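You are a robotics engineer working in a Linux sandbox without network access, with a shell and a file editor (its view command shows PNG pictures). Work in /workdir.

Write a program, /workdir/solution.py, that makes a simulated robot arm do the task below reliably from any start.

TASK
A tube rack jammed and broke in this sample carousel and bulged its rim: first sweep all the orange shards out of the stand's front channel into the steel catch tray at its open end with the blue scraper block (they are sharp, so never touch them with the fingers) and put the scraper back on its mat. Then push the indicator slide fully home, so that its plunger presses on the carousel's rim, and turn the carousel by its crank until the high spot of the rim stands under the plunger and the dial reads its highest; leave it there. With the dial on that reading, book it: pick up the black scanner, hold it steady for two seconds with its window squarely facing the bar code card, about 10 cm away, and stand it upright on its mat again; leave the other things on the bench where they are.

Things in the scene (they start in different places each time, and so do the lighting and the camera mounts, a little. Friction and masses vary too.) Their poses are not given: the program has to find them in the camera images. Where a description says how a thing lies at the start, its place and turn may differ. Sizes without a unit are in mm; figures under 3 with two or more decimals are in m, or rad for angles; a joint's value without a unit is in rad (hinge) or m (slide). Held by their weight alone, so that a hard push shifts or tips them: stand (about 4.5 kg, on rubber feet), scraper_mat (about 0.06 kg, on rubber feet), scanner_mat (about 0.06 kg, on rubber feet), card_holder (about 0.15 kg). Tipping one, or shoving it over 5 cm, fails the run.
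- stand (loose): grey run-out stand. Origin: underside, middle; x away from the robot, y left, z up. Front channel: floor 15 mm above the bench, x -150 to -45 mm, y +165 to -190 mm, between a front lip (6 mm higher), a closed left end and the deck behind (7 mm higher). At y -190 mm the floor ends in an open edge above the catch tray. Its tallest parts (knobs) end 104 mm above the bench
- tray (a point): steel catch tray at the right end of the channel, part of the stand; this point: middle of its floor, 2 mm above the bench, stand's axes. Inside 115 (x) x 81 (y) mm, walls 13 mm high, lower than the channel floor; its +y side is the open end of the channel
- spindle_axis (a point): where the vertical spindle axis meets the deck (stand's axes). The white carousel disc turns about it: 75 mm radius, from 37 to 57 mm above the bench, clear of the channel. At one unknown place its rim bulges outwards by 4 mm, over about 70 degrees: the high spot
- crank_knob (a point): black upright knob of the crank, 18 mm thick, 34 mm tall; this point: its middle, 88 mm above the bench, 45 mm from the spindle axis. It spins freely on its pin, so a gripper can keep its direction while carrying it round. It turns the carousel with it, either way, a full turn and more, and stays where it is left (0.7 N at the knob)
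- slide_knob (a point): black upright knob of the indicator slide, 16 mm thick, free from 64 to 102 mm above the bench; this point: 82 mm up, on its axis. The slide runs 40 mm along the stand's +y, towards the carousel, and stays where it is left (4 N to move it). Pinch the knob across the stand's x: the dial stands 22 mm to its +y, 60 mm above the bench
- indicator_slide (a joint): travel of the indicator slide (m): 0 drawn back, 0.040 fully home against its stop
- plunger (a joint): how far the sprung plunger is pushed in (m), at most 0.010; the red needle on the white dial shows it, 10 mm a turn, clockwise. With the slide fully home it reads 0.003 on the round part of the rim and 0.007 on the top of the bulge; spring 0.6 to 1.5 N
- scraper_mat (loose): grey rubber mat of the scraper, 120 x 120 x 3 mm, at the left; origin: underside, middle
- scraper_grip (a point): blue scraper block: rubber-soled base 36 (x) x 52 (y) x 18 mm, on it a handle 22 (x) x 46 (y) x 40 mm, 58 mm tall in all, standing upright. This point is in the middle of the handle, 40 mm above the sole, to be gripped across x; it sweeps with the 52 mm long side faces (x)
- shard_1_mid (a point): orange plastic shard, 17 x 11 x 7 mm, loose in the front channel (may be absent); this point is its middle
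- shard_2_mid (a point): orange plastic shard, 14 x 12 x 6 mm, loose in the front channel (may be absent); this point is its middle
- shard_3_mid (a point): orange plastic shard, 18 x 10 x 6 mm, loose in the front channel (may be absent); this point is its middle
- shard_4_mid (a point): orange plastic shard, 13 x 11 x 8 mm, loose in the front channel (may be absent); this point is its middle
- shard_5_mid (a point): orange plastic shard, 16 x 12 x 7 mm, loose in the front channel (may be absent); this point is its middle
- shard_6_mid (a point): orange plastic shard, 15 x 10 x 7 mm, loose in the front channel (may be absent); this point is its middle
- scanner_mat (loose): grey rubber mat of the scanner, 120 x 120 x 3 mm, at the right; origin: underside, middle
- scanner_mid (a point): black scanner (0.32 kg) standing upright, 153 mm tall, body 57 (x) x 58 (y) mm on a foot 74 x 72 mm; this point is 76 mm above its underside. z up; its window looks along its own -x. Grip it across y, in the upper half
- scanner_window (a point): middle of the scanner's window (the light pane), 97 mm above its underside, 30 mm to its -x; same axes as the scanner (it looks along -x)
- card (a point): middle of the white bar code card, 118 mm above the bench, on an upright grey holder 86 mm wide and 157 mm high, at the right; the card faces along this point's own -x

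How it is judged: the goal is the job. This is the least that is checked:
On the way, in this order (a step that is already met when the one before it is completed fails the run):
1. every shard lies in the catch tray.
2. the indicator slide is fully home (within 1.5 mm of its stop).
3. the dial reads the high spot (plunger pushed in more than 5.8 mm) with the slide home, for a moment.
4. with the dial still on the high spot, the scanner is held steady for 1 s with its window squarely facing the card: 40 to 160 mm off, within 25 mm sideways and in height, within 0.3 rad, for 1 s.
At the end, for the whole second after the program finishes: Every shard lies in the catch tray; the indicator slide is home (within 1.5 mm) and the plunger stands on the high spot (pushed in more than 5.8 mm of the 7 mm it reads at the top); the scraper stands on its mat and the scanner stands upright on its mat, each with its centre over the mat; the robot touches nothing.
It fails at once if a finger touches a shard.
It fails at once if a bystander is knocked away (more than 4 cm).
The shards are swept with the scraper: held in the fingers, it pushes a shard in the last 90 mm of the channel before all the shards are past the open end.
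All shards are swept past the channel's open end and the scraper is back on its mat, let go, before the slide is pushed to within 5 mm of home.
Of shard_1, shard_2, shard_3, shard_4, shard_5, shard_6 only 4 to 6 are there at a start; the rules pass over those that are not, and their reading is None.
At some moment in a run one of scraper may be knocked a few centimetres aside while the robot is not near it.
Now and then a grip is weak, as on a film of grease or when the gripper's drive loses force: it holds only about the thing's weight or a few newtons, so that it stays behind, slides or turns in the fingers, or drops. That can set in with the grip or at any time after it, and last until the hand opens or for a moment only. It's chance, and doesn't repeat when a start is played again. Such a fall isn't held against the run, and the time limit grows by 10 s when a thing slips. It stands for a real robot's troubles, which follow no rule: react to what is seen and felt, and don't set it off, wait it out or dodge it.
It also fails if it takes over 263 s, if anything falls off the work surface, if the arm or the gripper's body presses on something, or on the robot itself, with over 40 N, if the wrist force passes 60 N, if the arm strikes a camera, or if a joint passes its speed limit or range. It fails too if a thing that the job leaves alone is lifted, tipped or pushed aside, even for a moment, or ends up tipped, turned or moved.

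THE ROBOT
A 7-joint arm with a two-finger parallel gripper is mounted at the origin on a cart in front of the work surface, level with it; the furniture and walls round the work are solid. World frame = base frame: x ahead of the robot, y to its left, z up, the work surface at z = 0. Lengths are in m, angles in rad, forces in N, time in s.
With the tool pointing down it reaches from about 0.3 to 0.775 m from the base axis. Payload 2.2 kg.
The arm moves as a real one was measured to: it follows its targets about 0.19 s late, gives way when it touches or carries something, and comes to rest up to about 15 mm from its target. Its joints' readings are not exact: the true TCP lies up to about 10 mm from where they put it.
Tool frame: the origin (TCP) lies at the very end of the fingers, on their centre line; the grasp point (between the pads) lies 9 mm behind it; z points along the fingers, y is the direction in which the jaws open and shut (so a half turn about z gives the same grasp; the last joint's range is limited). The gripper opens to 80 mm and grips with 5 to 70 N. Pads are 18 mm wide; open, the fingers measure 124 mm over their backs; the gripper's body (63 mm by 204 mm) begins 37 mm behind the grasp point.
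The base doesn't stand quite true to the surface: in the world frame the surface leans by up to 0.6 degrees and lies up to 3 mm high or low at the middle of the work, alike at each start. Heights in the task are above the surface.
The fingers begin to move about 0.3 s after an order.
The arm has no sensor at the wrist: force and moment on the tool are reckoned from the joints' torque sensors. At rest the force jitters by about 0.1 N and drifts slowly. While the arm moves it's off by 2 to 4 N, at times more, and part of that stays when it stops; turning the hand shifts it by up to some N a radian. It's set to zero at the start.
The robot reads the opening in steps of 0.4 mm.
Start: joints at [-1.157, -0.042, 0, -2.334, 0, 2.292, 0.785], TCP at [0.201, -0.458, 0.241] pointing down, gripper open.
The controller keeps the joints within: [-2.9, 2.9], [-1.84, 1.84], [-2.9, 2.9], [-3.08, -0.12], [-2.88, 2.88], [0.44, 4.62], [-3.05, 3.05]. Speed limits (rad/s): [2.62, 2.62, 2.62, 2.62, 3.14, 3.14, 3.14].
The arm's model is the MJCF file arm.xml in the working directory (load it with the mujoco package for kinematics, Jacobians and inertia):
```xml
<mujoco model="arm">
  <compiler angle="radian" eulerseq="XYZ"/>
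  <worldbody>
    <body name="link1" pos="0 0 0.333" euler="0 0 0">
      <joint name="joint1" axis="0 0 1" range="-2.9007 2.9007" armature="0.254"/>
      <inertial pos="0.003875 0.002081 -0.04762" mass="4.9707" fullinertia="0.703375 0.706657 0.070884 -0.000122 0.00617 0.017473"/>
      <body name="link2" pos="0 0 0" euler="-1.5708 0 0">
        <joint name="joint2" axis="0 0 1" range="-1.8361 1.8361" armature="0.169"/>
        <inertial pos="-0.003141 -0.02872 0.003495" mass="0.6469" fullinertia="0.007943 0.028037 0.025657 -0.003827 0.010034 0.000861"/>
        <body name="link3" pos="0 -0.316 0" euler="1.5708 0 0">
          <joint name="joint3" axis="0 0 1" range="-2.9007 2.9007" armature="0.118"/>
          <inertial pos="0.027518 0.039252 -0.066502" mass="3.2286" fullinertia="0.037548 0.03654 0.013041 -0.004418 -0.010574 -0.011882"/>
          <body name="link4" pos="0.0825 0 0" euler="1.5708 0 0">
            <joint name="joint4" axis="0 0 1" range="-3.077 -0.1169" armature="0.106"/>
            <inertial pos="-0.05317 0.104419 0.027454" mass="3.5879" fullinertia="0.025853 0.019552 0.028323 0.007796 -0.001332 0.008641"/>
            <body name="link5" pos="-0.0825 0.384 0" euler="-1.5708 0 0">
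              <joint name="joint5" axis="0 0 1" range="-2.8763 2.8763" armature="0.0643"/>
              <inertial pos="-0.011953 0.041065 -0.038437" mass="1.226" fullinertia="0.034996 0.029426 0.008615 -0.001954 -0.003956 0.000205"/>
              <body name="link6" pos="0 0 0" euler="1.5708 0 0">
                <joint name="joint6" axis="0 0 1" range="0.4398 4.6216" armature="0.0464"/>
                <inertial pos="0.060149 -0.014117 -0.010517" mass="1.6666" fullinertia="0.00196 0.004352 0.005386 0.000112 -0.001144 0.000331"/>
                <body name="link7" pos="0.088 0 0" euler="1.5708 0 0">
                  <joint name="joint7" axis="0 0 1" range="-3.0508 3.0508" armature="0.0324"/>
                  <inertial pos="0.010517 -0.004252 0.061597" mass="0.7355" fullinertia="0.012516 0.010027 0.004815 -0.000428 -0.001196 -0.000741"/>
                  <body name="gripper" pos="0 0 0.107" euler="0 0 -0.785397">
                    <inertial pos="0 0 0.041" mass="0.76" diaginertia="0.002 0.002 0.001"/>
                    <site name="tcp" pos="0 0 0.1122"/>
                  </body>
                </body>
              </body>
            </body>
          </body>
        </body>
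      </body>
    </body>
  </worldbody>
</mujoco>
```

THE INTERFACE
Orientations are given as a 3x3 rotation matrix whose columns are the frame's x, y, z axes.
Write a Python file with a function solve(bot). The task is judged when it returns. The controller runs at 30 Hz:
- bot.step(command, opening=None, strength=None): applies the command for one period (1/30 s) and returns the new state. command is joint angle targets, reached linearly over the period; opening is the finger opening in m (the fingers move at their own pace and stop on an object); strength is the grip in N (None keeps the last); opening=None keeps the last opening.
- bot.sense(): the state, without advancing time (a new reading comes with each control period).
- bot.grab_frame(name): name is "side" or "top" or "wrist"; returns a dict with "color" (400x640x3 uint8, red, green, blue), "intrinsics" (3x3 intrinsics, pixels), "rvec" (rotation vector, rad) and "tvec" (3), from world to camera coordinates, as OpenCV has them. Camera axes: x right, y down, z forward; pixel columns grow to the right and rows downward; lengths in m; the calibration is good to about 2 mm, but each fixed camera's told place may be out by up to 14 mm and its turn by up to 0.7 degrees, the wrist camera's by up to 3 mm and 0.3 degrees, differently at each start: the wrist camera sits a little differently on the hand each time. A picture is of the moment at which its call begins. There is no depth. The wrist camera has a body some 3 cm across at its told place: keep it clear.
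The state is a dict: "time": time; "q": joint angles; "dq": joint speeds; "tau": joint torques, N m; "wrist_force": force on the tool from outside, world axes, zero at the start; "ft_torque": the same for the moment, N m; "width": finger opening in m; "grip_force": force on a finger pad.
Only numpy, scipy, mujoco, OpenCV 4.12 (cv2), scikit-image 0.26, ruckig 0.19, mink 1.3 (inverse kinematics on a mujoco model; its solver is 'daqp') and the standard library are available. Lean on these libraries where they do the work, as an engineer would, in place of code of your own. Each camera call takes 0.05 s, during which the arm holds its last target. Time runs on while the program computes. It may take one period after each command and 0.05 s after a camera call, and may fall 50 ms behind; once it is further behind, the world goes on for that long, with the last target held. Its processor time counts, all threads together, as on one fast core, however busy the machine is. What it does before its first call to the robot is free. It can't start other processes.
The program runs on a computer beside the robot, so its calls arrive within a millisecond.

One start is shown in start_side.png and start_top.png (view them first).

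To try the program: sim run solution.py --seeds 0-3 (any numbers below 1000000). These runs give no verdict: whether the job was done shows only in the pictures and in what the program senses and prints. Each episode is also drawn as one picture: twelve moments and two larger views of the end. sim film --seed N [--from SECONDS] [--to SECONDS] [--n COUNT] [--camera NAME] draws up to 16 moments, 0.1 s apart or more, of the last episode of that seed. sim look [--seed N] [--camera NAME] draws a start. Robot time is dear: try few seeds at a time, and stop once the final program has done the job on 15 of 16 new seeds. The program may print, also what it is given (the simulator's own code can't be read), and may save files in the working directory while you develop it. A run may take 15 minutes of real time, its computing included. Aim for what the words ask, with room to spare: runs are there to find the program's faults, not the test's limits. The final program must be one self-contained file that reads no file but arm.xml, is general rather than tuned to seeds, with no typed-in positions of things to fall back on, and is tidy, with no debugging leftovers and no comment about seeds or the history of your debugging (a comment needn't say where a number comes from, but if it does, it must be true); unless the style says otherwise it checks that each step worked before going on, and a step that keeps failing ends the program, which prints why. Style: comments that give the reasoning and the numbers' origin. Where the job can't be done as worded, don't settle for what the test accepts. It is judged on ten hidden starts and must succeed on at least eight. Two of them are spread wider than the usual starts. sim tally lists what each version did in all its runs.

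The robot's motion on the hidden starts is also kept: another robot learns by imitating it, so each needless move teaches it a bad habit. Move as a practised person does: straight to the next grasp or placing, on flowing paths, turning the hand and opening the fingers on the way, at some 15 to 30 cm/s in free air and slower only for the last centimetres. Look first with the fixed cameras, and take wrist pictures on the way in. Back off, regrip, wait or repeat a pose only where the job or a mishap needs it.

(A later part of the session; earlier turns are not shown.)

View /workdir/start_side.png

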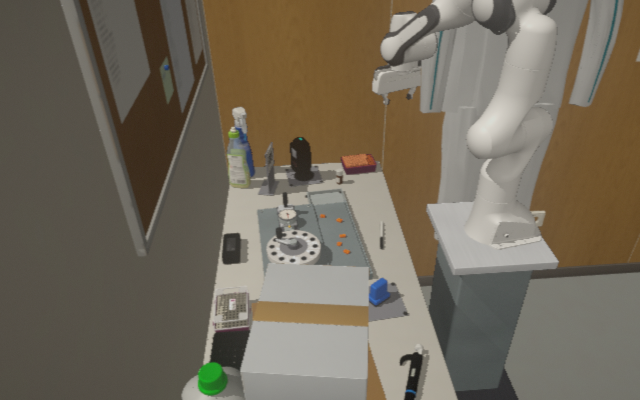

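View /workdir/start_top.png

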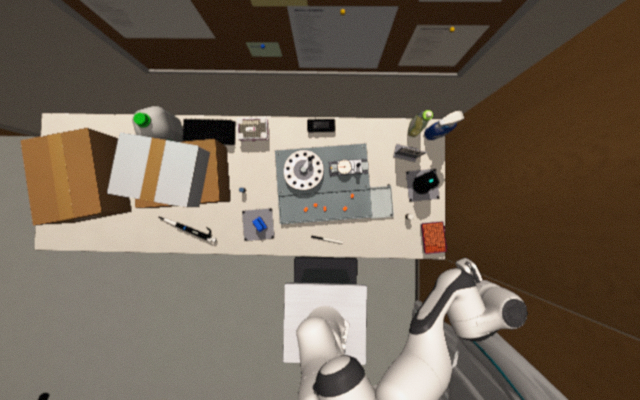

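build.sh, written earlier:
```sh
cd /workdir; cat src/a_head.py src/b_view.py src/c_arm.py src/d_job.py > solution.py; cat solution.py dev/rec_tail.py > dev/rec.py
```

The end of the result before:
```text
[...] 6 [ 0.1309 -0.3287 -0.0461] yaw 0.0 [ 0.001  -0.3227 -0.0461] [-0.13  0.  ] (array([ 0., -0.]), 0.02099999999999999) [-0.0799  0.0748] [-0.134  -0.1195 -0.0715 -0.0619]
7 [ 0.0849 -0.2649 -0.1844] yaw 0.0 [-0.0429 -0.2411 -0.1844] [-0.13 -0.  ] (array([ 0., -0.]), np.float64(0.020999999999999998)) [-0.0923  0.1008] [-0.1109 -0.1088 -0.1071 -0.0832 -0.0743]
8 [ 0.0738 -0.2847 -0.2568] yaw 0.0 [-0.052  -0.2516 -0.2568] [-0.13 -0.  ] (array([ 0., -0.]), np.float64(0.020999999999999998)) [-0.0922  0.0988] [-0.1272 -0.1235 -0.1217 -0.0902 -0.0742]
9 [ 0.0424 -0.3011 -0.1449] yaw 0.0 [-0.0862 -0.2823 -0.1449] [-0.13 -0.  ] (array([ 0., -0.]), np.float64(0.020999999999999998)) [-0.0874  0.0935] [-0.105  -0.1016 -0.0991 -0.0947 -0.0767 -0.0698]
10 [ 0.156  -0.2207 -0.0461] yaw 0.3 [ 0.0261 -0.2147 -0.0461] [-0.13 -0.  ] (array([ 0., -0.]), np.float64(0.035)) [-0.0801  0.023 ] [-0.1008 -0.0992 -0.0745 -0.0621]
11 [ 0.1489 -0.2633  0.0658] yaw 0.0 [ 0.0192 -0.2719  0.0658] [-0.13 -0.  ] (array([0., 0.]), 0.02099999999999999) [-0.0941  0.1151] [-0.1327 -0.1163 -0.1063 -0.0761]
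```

```bash
cd /workdir; cat > dev/t_off2.py <<'E'
from util import *
import time
exec(open('solution.py').read())
log,pics=pickle.load(open('data/survey_739b94.pkl','rb'))
st,ph=find_stand(View.as_told(pics[0][2]));cal=Calibration(st,ph);rim=[]
for i in (7,6,5,4):
    v=cal.observe(pics[2+i][2],pics[2+i][1]['q'])
    if i>5: r=trace_rim(v);print(np.c_[np.degrees(r[:,0]),r[:,1]*1000].round(1).ravel())
    red=np.argwhere(v.tinted('red').T);print(len(red),red.min(0),red.max(0),v.color[red[:,1],red[:,0]].mean(0),v.on_plane(v.spots[:,:2],.06)[-3:],v.on_plane(red,.06).mean(0))
import cProfile
cProfile.run("for i in (3,1,7): cal.observe(pics[2+i][2],pics[2+i][1]['q'])",sort='tottime')
E
python dev/t_off2.py | head -70
```

```text
[  0.   74.8   2.   74.5   4.   74.5   6.   74.2   8.   74.2  10.   74.5  12.   74.5  14.   74.5  16.   74.8  18.   74.2  20.   74.2  22.   74.2  24.   74.2  26.   74.5  28.   74.5  30.   74.2  32.
  74.   34.   74.   36.   74.2  38.   74.5  40.   74.5  42.   74.2  44.   74.2  46.   74.   48.   74.   50.   74.2  52.   74.5  54.   74.2  56.   74.2  58.   74.   60.   74.   62.   74.   64.   74.2
  66.   74.2  68.   74.   70.   73.8  72.   73.8  74.   74.   76.   74.2  78.   74.2  80.   74.5  82.   74.   84.   74.   86.   74.   88.   73.8  90.   74.5  92.   74.   94.   74.2  96.   73.8  98.
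  74.  100.   74.  102.   74.  104.   74.5 106.   74.2 108.   73.8 110.   74.  112.   74.2 114.   74.  116.   74.2 118.   74.2 120.   74.  122.   74.  124.   74.  126.   74.  128.   74.2 130.   74.2
 132.   74.  134.   73.8 136.   74.  138.   73.8 140.   74.  142.   74.2 144.   74.2 146.   74.  148.   74.8 150.   75.2 152.   75.5 154.   75.8 156.   76.  158.   76.5 160.   77.  162.   77.  164.
  77.2 166.   77.2 168.   77.5 170.   78.  172.   78.2 174.   78.2 176.   78.  178.   78.2 180.   78.2 182.   78.5 184.   78.5 186.   78.2 188.   77.8 190.   78.5 192.   78.  194.   78.  196.   77.8
 198.   77.5 200.   77.2 202.   77.2 204.   76.8 206.   76.2 208.   76.  210.   75.8 212.   75.5 214.   75.2 216.   74.5 218.   74.2 220.   74.5 222.   74.2 224.   74.5 226.   74.2 228.   74.2 230.
  74.2 232.   74.8 234.   74.5 236.   74.2 238.   74.2 240.   74.2 242.   74.2 244.   74.5 246.   74.5 248.   74.2 250.   74.2 252.   74.2 254.   74.5 256.   74.5 258.   75.  260.   74.8 262.   74.5
 264.   74.5 266.   74.8 268.   74.5 270.   74.8 272.   75.  274.   74.5 276.   74.5 278.   74.5 280.   74.5 282.   74.8 284.   75.  286.   74.8 288.   75.  290.   74.8 292.   74.8 294.   74.8 296.
  75.  298.   75.2 300.   74.8 302.   75.  304.   74.8 306.   74.8 308.   75.  310.   75.2 312.   74.8 314.   74.8 316.   74.8 318.   74.8 320.   75.  322.   75.  324.   75.  326.   75.  328.   74.8
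 330.   74.8 332.   75.  334.   75.  336.   75.  338.   74.8 340.   75.  342.   74.5 344.   74.8 346.   75.  348.   74.8 350.   74.8 352.   74.5 354.   74.2 356.   74.2 358.   74.5]
80 [  8 143] [617 356] [85.9875 22.5    19.325 ] [[0.1035 0.0454]
 [0.1027 0.0763]
 [0.1191 0.1394]] [ 0.0034 -0.0175]
[  0.   74.2   2.   74.5   4.   74.2   6.   74.    8.   74.   10.   74.   12.   74.2  14.   74.5  16.   74.5  18.   74.2  20.   74.2  22.   74.2  24.   74.2  26.   74.5  28.   74.5  30.   74.2  32.
  74.2  34.   74.2  36.   74.2  38.   74.5  40.   74.5  42.   74.2  44.   74.2  46.   74.2  48.   74.2  50.   74.2  52.   74.5  54.   74.5  56.   74.2  58.   74.2  60.   74.2  62.   74.2  64.   74.5
  66.   74.5  68.   74.2  70.   74.2  72.   74.2  74.   74.2  76.   74.5  78.   74.8  80.   74.5  82.   74.2  84.   74.2  86.   74.2  88.   74.2  90.   74.5  92.   74.5  94.   74.2  96.   74.   98.
  74.2 100.   74.2 102.   74.2 104.   74.5 106.   74.5 108.   74.2 110.   74.2 112.   74.2 114.   74.2 116.   74.2 118.   74.2 120.   74.  122.   74.  124.   74.  126.   74.  128.   74.2 130.   74.2
 132.   74.  134.   74.  136.   74.  138.   74.  140.   74.  142.   74.5 232.   74.  234.   74.2 236.   74.  238.   73.8 240.   73.8 242.   73.8 244.   74.  246.   74.2 248.   74.  250.   74.  252.
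  73.8 254.   74.  256.   74.  258.   74.2 260.   74.2 262.   74.  268.   81.  272.   74.5 274.   74.  280.   74.  282.   74.2 284.   74.5 286.   74.2 288.   74.  290.   74.  292.   74.  294.   74.2
 296.   74.2 298.   74.5 300.   74.2 302.   74.2 304.   74.2 306.   74.2 308.   74.5 310.   74.8 312.   74.5 314.   74.2 316.   74.  318.   74.  320.   74.  322.   74.2 324.   74.2 326.   74.  328.
  74.  330.   74.2 332.   74.  334.   74.2 336.   74.5 338.   74.5 340.   74.2 342.   74.  344.   74.2 346.   74.2 348.   74.2 350.   74.5 352.   74.2 354.   74.  356.   74.  358.   74.2]
167 [  0 241] [639 370] [123.5329  26.1078  22.8982] [[0.087  0.1029]
 [0.1036 0.0462]
 [0.1029 0.0768]] [ 0.0346 -0.0549]
265 [351 121] [364 185] [218.4075  52.4755  46.7547] [[ 0.1032 -0.1527]
 [-0.0202 -0.153 ]
 [ 0.0322 -0.0408]] [ 0.0448 -0.0865]
156 [417 105] [429 154] [221.8333  57.1154  50.9808] [[ 0.1016 -0.1582]
 [-0.0276 -0.1582]] [ 0.0445 -0.0868]
         30765 function calls in 0.225 seconds

   Ordered by: internal time

   ncalls  tottime  percall  cumtime  percall filename:lineno(function)
     8271    0.069    0.000    0.069    0.000 <string>:181(<genexpr>)
     1544    0.062    0.000    0.062    0.000 {fitEllipse}
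        6    0.031    0.005    0.031    0.005 {findContours}
        3    0.017    0.006    0.196    0.065 <string>:170(dark_spots)
        6    0.006    0.001    0.006    0.001 {morphologyEx}
     1544    0.004    0.000    0.072    0.000 {built-in method builtins.all}
       70    0.003    0.000    0.009    0.000 <string>:479(camera)
      146    0.003    0.000    0.003    0.000 {Rodrigues}
     1544    0.002    0.000    0.002    0.000 {contourArea}
     6194    0.002    0.000    0.002    0.000 {built-in method builtins.len}
      121    0.002    0.000    0.003    0.000 _stride_tricks_impl.py:340(_broadcast_to)
       70    0.002    0.000    0.002    0.000 <string>:115(project)
     3091    0.002    0.000    0.002    0.000 {built-in method builtins.max}
        6    0.001    0.000    0.001    0.000 {cvtColor}
       73    0.001    0.000    0.007    0.000 <string>:91(holes)
       48    0.001    0.000    0.005    0.000 <string>:119(on_plane)
       79    0.001    0.000    0.002    0.000 shape_base.py:380(stack)
      121    0.001    0.000    0.004    0.000 <string>:82(at_height)
      140    0.001    0.000    0.002    0.000 <string>:439(tcp_frame)
        3    0.001    0.000    0.225    0.075 <string>:487(observe)
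       48    0.001    0.000    0.002    0.000 _linalg.py:557(inv)
     1520    0.001    0.000    0.001    0.000 {built-in method builtins.min}
        3    0.001    0.000    0.007    0.002 <string>:514(pair_up)
       73    0.001    0.000    0.002    0.000 <string>:64(heading)
      140    0.001    0.000    0.001    0.000 {built-in method mujoco._functions.mj_kinematics}
       70    0.001    0.000    0.018    0.000 <string>:491(predict)
       73    0.000    0.000    0.001    0.000 shape_base.py:220(vstack)
      280    0.000    0.000    0.000    0.000 {method 'copy' of 'numpy.ndarray' objects}
       73    0.000    0.000    0.000    0.000 {built-in method numpy.arange}
      261    0.000    0.000    0.000    0.000 {built-in method numpy.array}
        6    0.000    0.000    0.000    0.000 {built-in method numpy.empty}
      140    0.000    0.000    0.003    0.000 <string>:446(rotation)
      145    0.000    0.000    0.000    0.000 {method 'reshape' of 'numpy.ndarray' objects}
       73    0.000    0.000    0.000    0.000 shape_base.py:80(atleast_2d)
        3    0.000    0.000    0.000    0.000 {built-in method numpy._core._multiarray_umath.c_einsum}
```

```bash
cd /workdir; python - <<'E'
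p='src/b_view.py';s=open(p).read()
s=s.replace('''    spots = []
    for size''','''    spots = []
    red, green, blue = cv2.split(view.color)
    value = cv2.max(red, cv2.max(green, blue))              # in this, the red needle is not dark
    for size''').replace("morphologyEx(view.grey, cv2.MORPH_CLOSE","morphologyEx(value, cv2.MORPH_CLOSE").replace("mask = (view.grey < 0.45 * ground).astype(np.uint8)","mask = ((value < 0.45 * ground) & (ground > 50)).astype(np.uint8)")
s=s.replace('''            is_new = all(np.hypot(*np.subtract(centre, s[:2])) > 4 for s in spots)
            if is_new and min(axes) > 0.65 * max(axes) and abs(fill - 1) < 0.07:
''','''            is_round = min(axes) > 0.65 * max(axes) and abs(fill - 1) < 0.07
            if is_round and all(np.hypot(*np.subtract(centre, s[:2])) > 4 for s in spots):
''')
s=s.replace("rise = rim[:, 1] - (DISC_RADIUS - 0.0003)               # drawn as a polygon inside that radius","rise = rim[:, 1] - (DISC_RADIUS - 0.0006)               # the plain rim traces that much smaller")
open(p,'w').write(s)
p='src/d_job.py';s=open(p).read()
s=s.replace('''    x = max((middles.min() + middles.max()) / 2, middles.max() - HALF_BLADE + 0.008)
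    x = np.clip(x, *lane_limits(0.002))
''','''    safe = HALF_BLADE - 0.008
    if np.ptp(middles) < 2 * safe:
        x = np.clip((middles.min() + middles.max()) / 2, *lane_limits(0.002))
    else:
        # Of the lanes that take the rearmost, the one whose front end cuts cleanest between shards.
        lanes = np.clip(middles.max() - safe + np.arange(0, 0.030, 0.001), *lane_limits(0.002))
        x = max(lanes, key=lambda x: min(np.abs(middles - (x - HALF_BLADE)).min(), 0.008))
''').replace("[top + 0.006 for top in crossed]","[top + 0.008 for top in crossed]")
open(p,'w').write(s)
E
sh dev/build.sh; python dev/t_off.py | cut -c1-150 | head -12; time sim run dev/rec.py --seeds 0
```

```text
7 12 0.032 0.032 (np.float64(8.719006164316367e-05), np.float64(-1.0754982570693183e-05)) 0.4188790204786391 179 3.1764992386296798 None None [array([
6 23 0.03 0.027 None 0.4363323129985824 131 None None None [array([-0.082 , -0.0534]), array([-0.0968,  0.041 ]), array([-0.1047,  0.0719])]
9 25 0.019 0.03 None None 8 None None None [array([-0.1087,  0.0717]), array([-0.0978,  0.0405]), array([-0.1114, -0.0787]), array([-0.1285,  0.0025])
10 26 0.019 0.031 None None 40 3.141592653589793 None None [array([-0.1113, -0.0779]), array([-0.061 , -0.1138]), array([-0.1085,  0.0722]), array([-0
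8 27 0.02 0.029 None None 0 None None None [array([-0.1111, -0.0789]), array([-0.1281,  0.0021]), array([-0.0819, -0.0534]), array([-0.0606, -0.1149])
5 29 0.022 0.03 (np.float64(0.0008463585147177183), np.float64(-1.8737711939753875e-05)) None 0 None None None [array([-0.1106, -0.0786]), array([-0.0
4 31 0.024 0.029 (np.float64(0.0005253334755255107), np.float64(-1.812476694575266e-05)) None 0 None None None [array([-0.1113, -0.0787]), array([-0.0
3 31 0.025 0.027 None None 0 None None None [array([-0.0614, -0.1163])]
11 31 0.02 0.058 None None 0 None [-0.2526  0.2856  0.3477] None [array([-0.1121,  0.0734])]
12 31 0.018 0.063 None None 0 None [-0.2532  0.2852  0.3269] None []
1 32 0.023 0.038 None None 0 None None [ 0.0349 -0.4099  0.2348] []
[ 0.      0.0057  0.0054 -0.0002  0.0111 -0.0028  0.0045  0.0017 -0.0006  0.0009  0.0005  0.0007  0.0012  0.564   0.0318  0.0032  0.0022  0.0035 -0.12
seed 0: ran (34.88 s, 0.1 s of it while the program computed)
  peaks (forces smoothed over 0.04 s; joint_speed as a share of its limit): {'wrist_N': 11.2, 'joint_speed': 0.49}
  printed:
      shift 5.27 0.24
      shift 5.58 0.26
      shift 5.90 0.24
      shift 6.22 0.21
      shift 6.53 0.21
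      shift 6.85 0.18
      shift 7.17 0.19
      shift 7.48 0.21
      shift 7.80 0.23
      shift 8.12 0.25
      shift 8.43 0.27
      shift 8.75 0.29
      shift 9.07 0.30
      shift 9.38 0.32
      shift 9.72 0.33
      shift 10.03 0.32
      shift 10.35 0.31
      shift 10.67 0.28
      shift 10.98 0.29
      shift 11.30 0.26
      shift 11.62 0.20
      shift 11.93 0.21
      shift 12.25 0.22
      shift 12.57 0.26
      shift 12.88 0.26
      shift 13.20 0.27
      shift 13.52 0.28
      shift 13.83 0.30
      shift 14.15 0.32
      shift 14.52 0.32
      shift 14.83 0.35
      shift 15.15 0.35
      shift 15.47 0.34
      shift 15.78 0.33
      shift 16.10 0.31
      shift 16.42 0.29
      shift 16.73 0.38
    stopped: could not push the slide home
    t 33.4833
    rec 739b94 cal [ 0.      0.0053  0.0031  0.0006  0.0112 -0.005   0.004   0.0011 -0.0008  0.001   0.0033  0.0019  0.0016  0.5639  0.0307  0.0032  0.0021  0.0054 -0.1247  0.2844] 43
seed 0 drawn, picture: /workdir/pics/film_14_0.png
1 run

real	3m11.385s
user	0m0.067s
sys	0m0.025s
```

```bash
cd /workdir; cat > dev/show.py <<'E'
from util import *
exec(open('solution.py').read())
R=pickle.load(open(f'data/run_{sys.argv[1]}.pkl','rb'));log=R['log']
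t0,t1=(float(sys.argv[2]),float(sys.argv[3])) if len(sys.argv)>2 else (0,999)
L=[l for l in log if t0<=l['time']<=t1];t=np.array([l['time'] for l in L]);c=Calibration(np.zeros(3),0);P=[]
for l in L: c.state=l['cal'];P.append(c.hand(l['q']))
P=np.array(P);G=np.array([l['plan'] for l in L]);e=P-np.array([np.interp(t-.07,t,G[:,k]) for k in range(4)]).T
V=np.gradient(np.array([fk(l['q'])[0] for l in L]),t,axis=0)
plot(t,[('xy',P[:,:2]),('z',P[:,2]),('yaw',P[:,3]),('err',(e[:,:3]*1000).clip(-12,12)),('speed',np.linalg.norm(V,axis=1)),('F',[l['wrist_force'] for l in L]),('width',[[l['width']*1000,l['grip_force']] for l in L]),('trim',[l['trim'][:3] for l in L])])
W=[p for p in R['pics'] if p[0]=='wrist' and t0<=p[1]['time']<=t1];W=W[::max(1,-(-len(W)//30))];I=[]
for n,s,f in W:
    im=cv2.resize(f['color'],None,fx=.6,fy=.6,interpolation=cv2.INTER_AREA);cv2.putText(im,'%.1f'%s['time'],(5,20),0,.6,(255,0,0),2);I.append(im)
save('w',grid(I,5))
E
python dev/show.py 739b94 0 23
```

View /workdir/pics/p.png

View /workdir/pics/w.png

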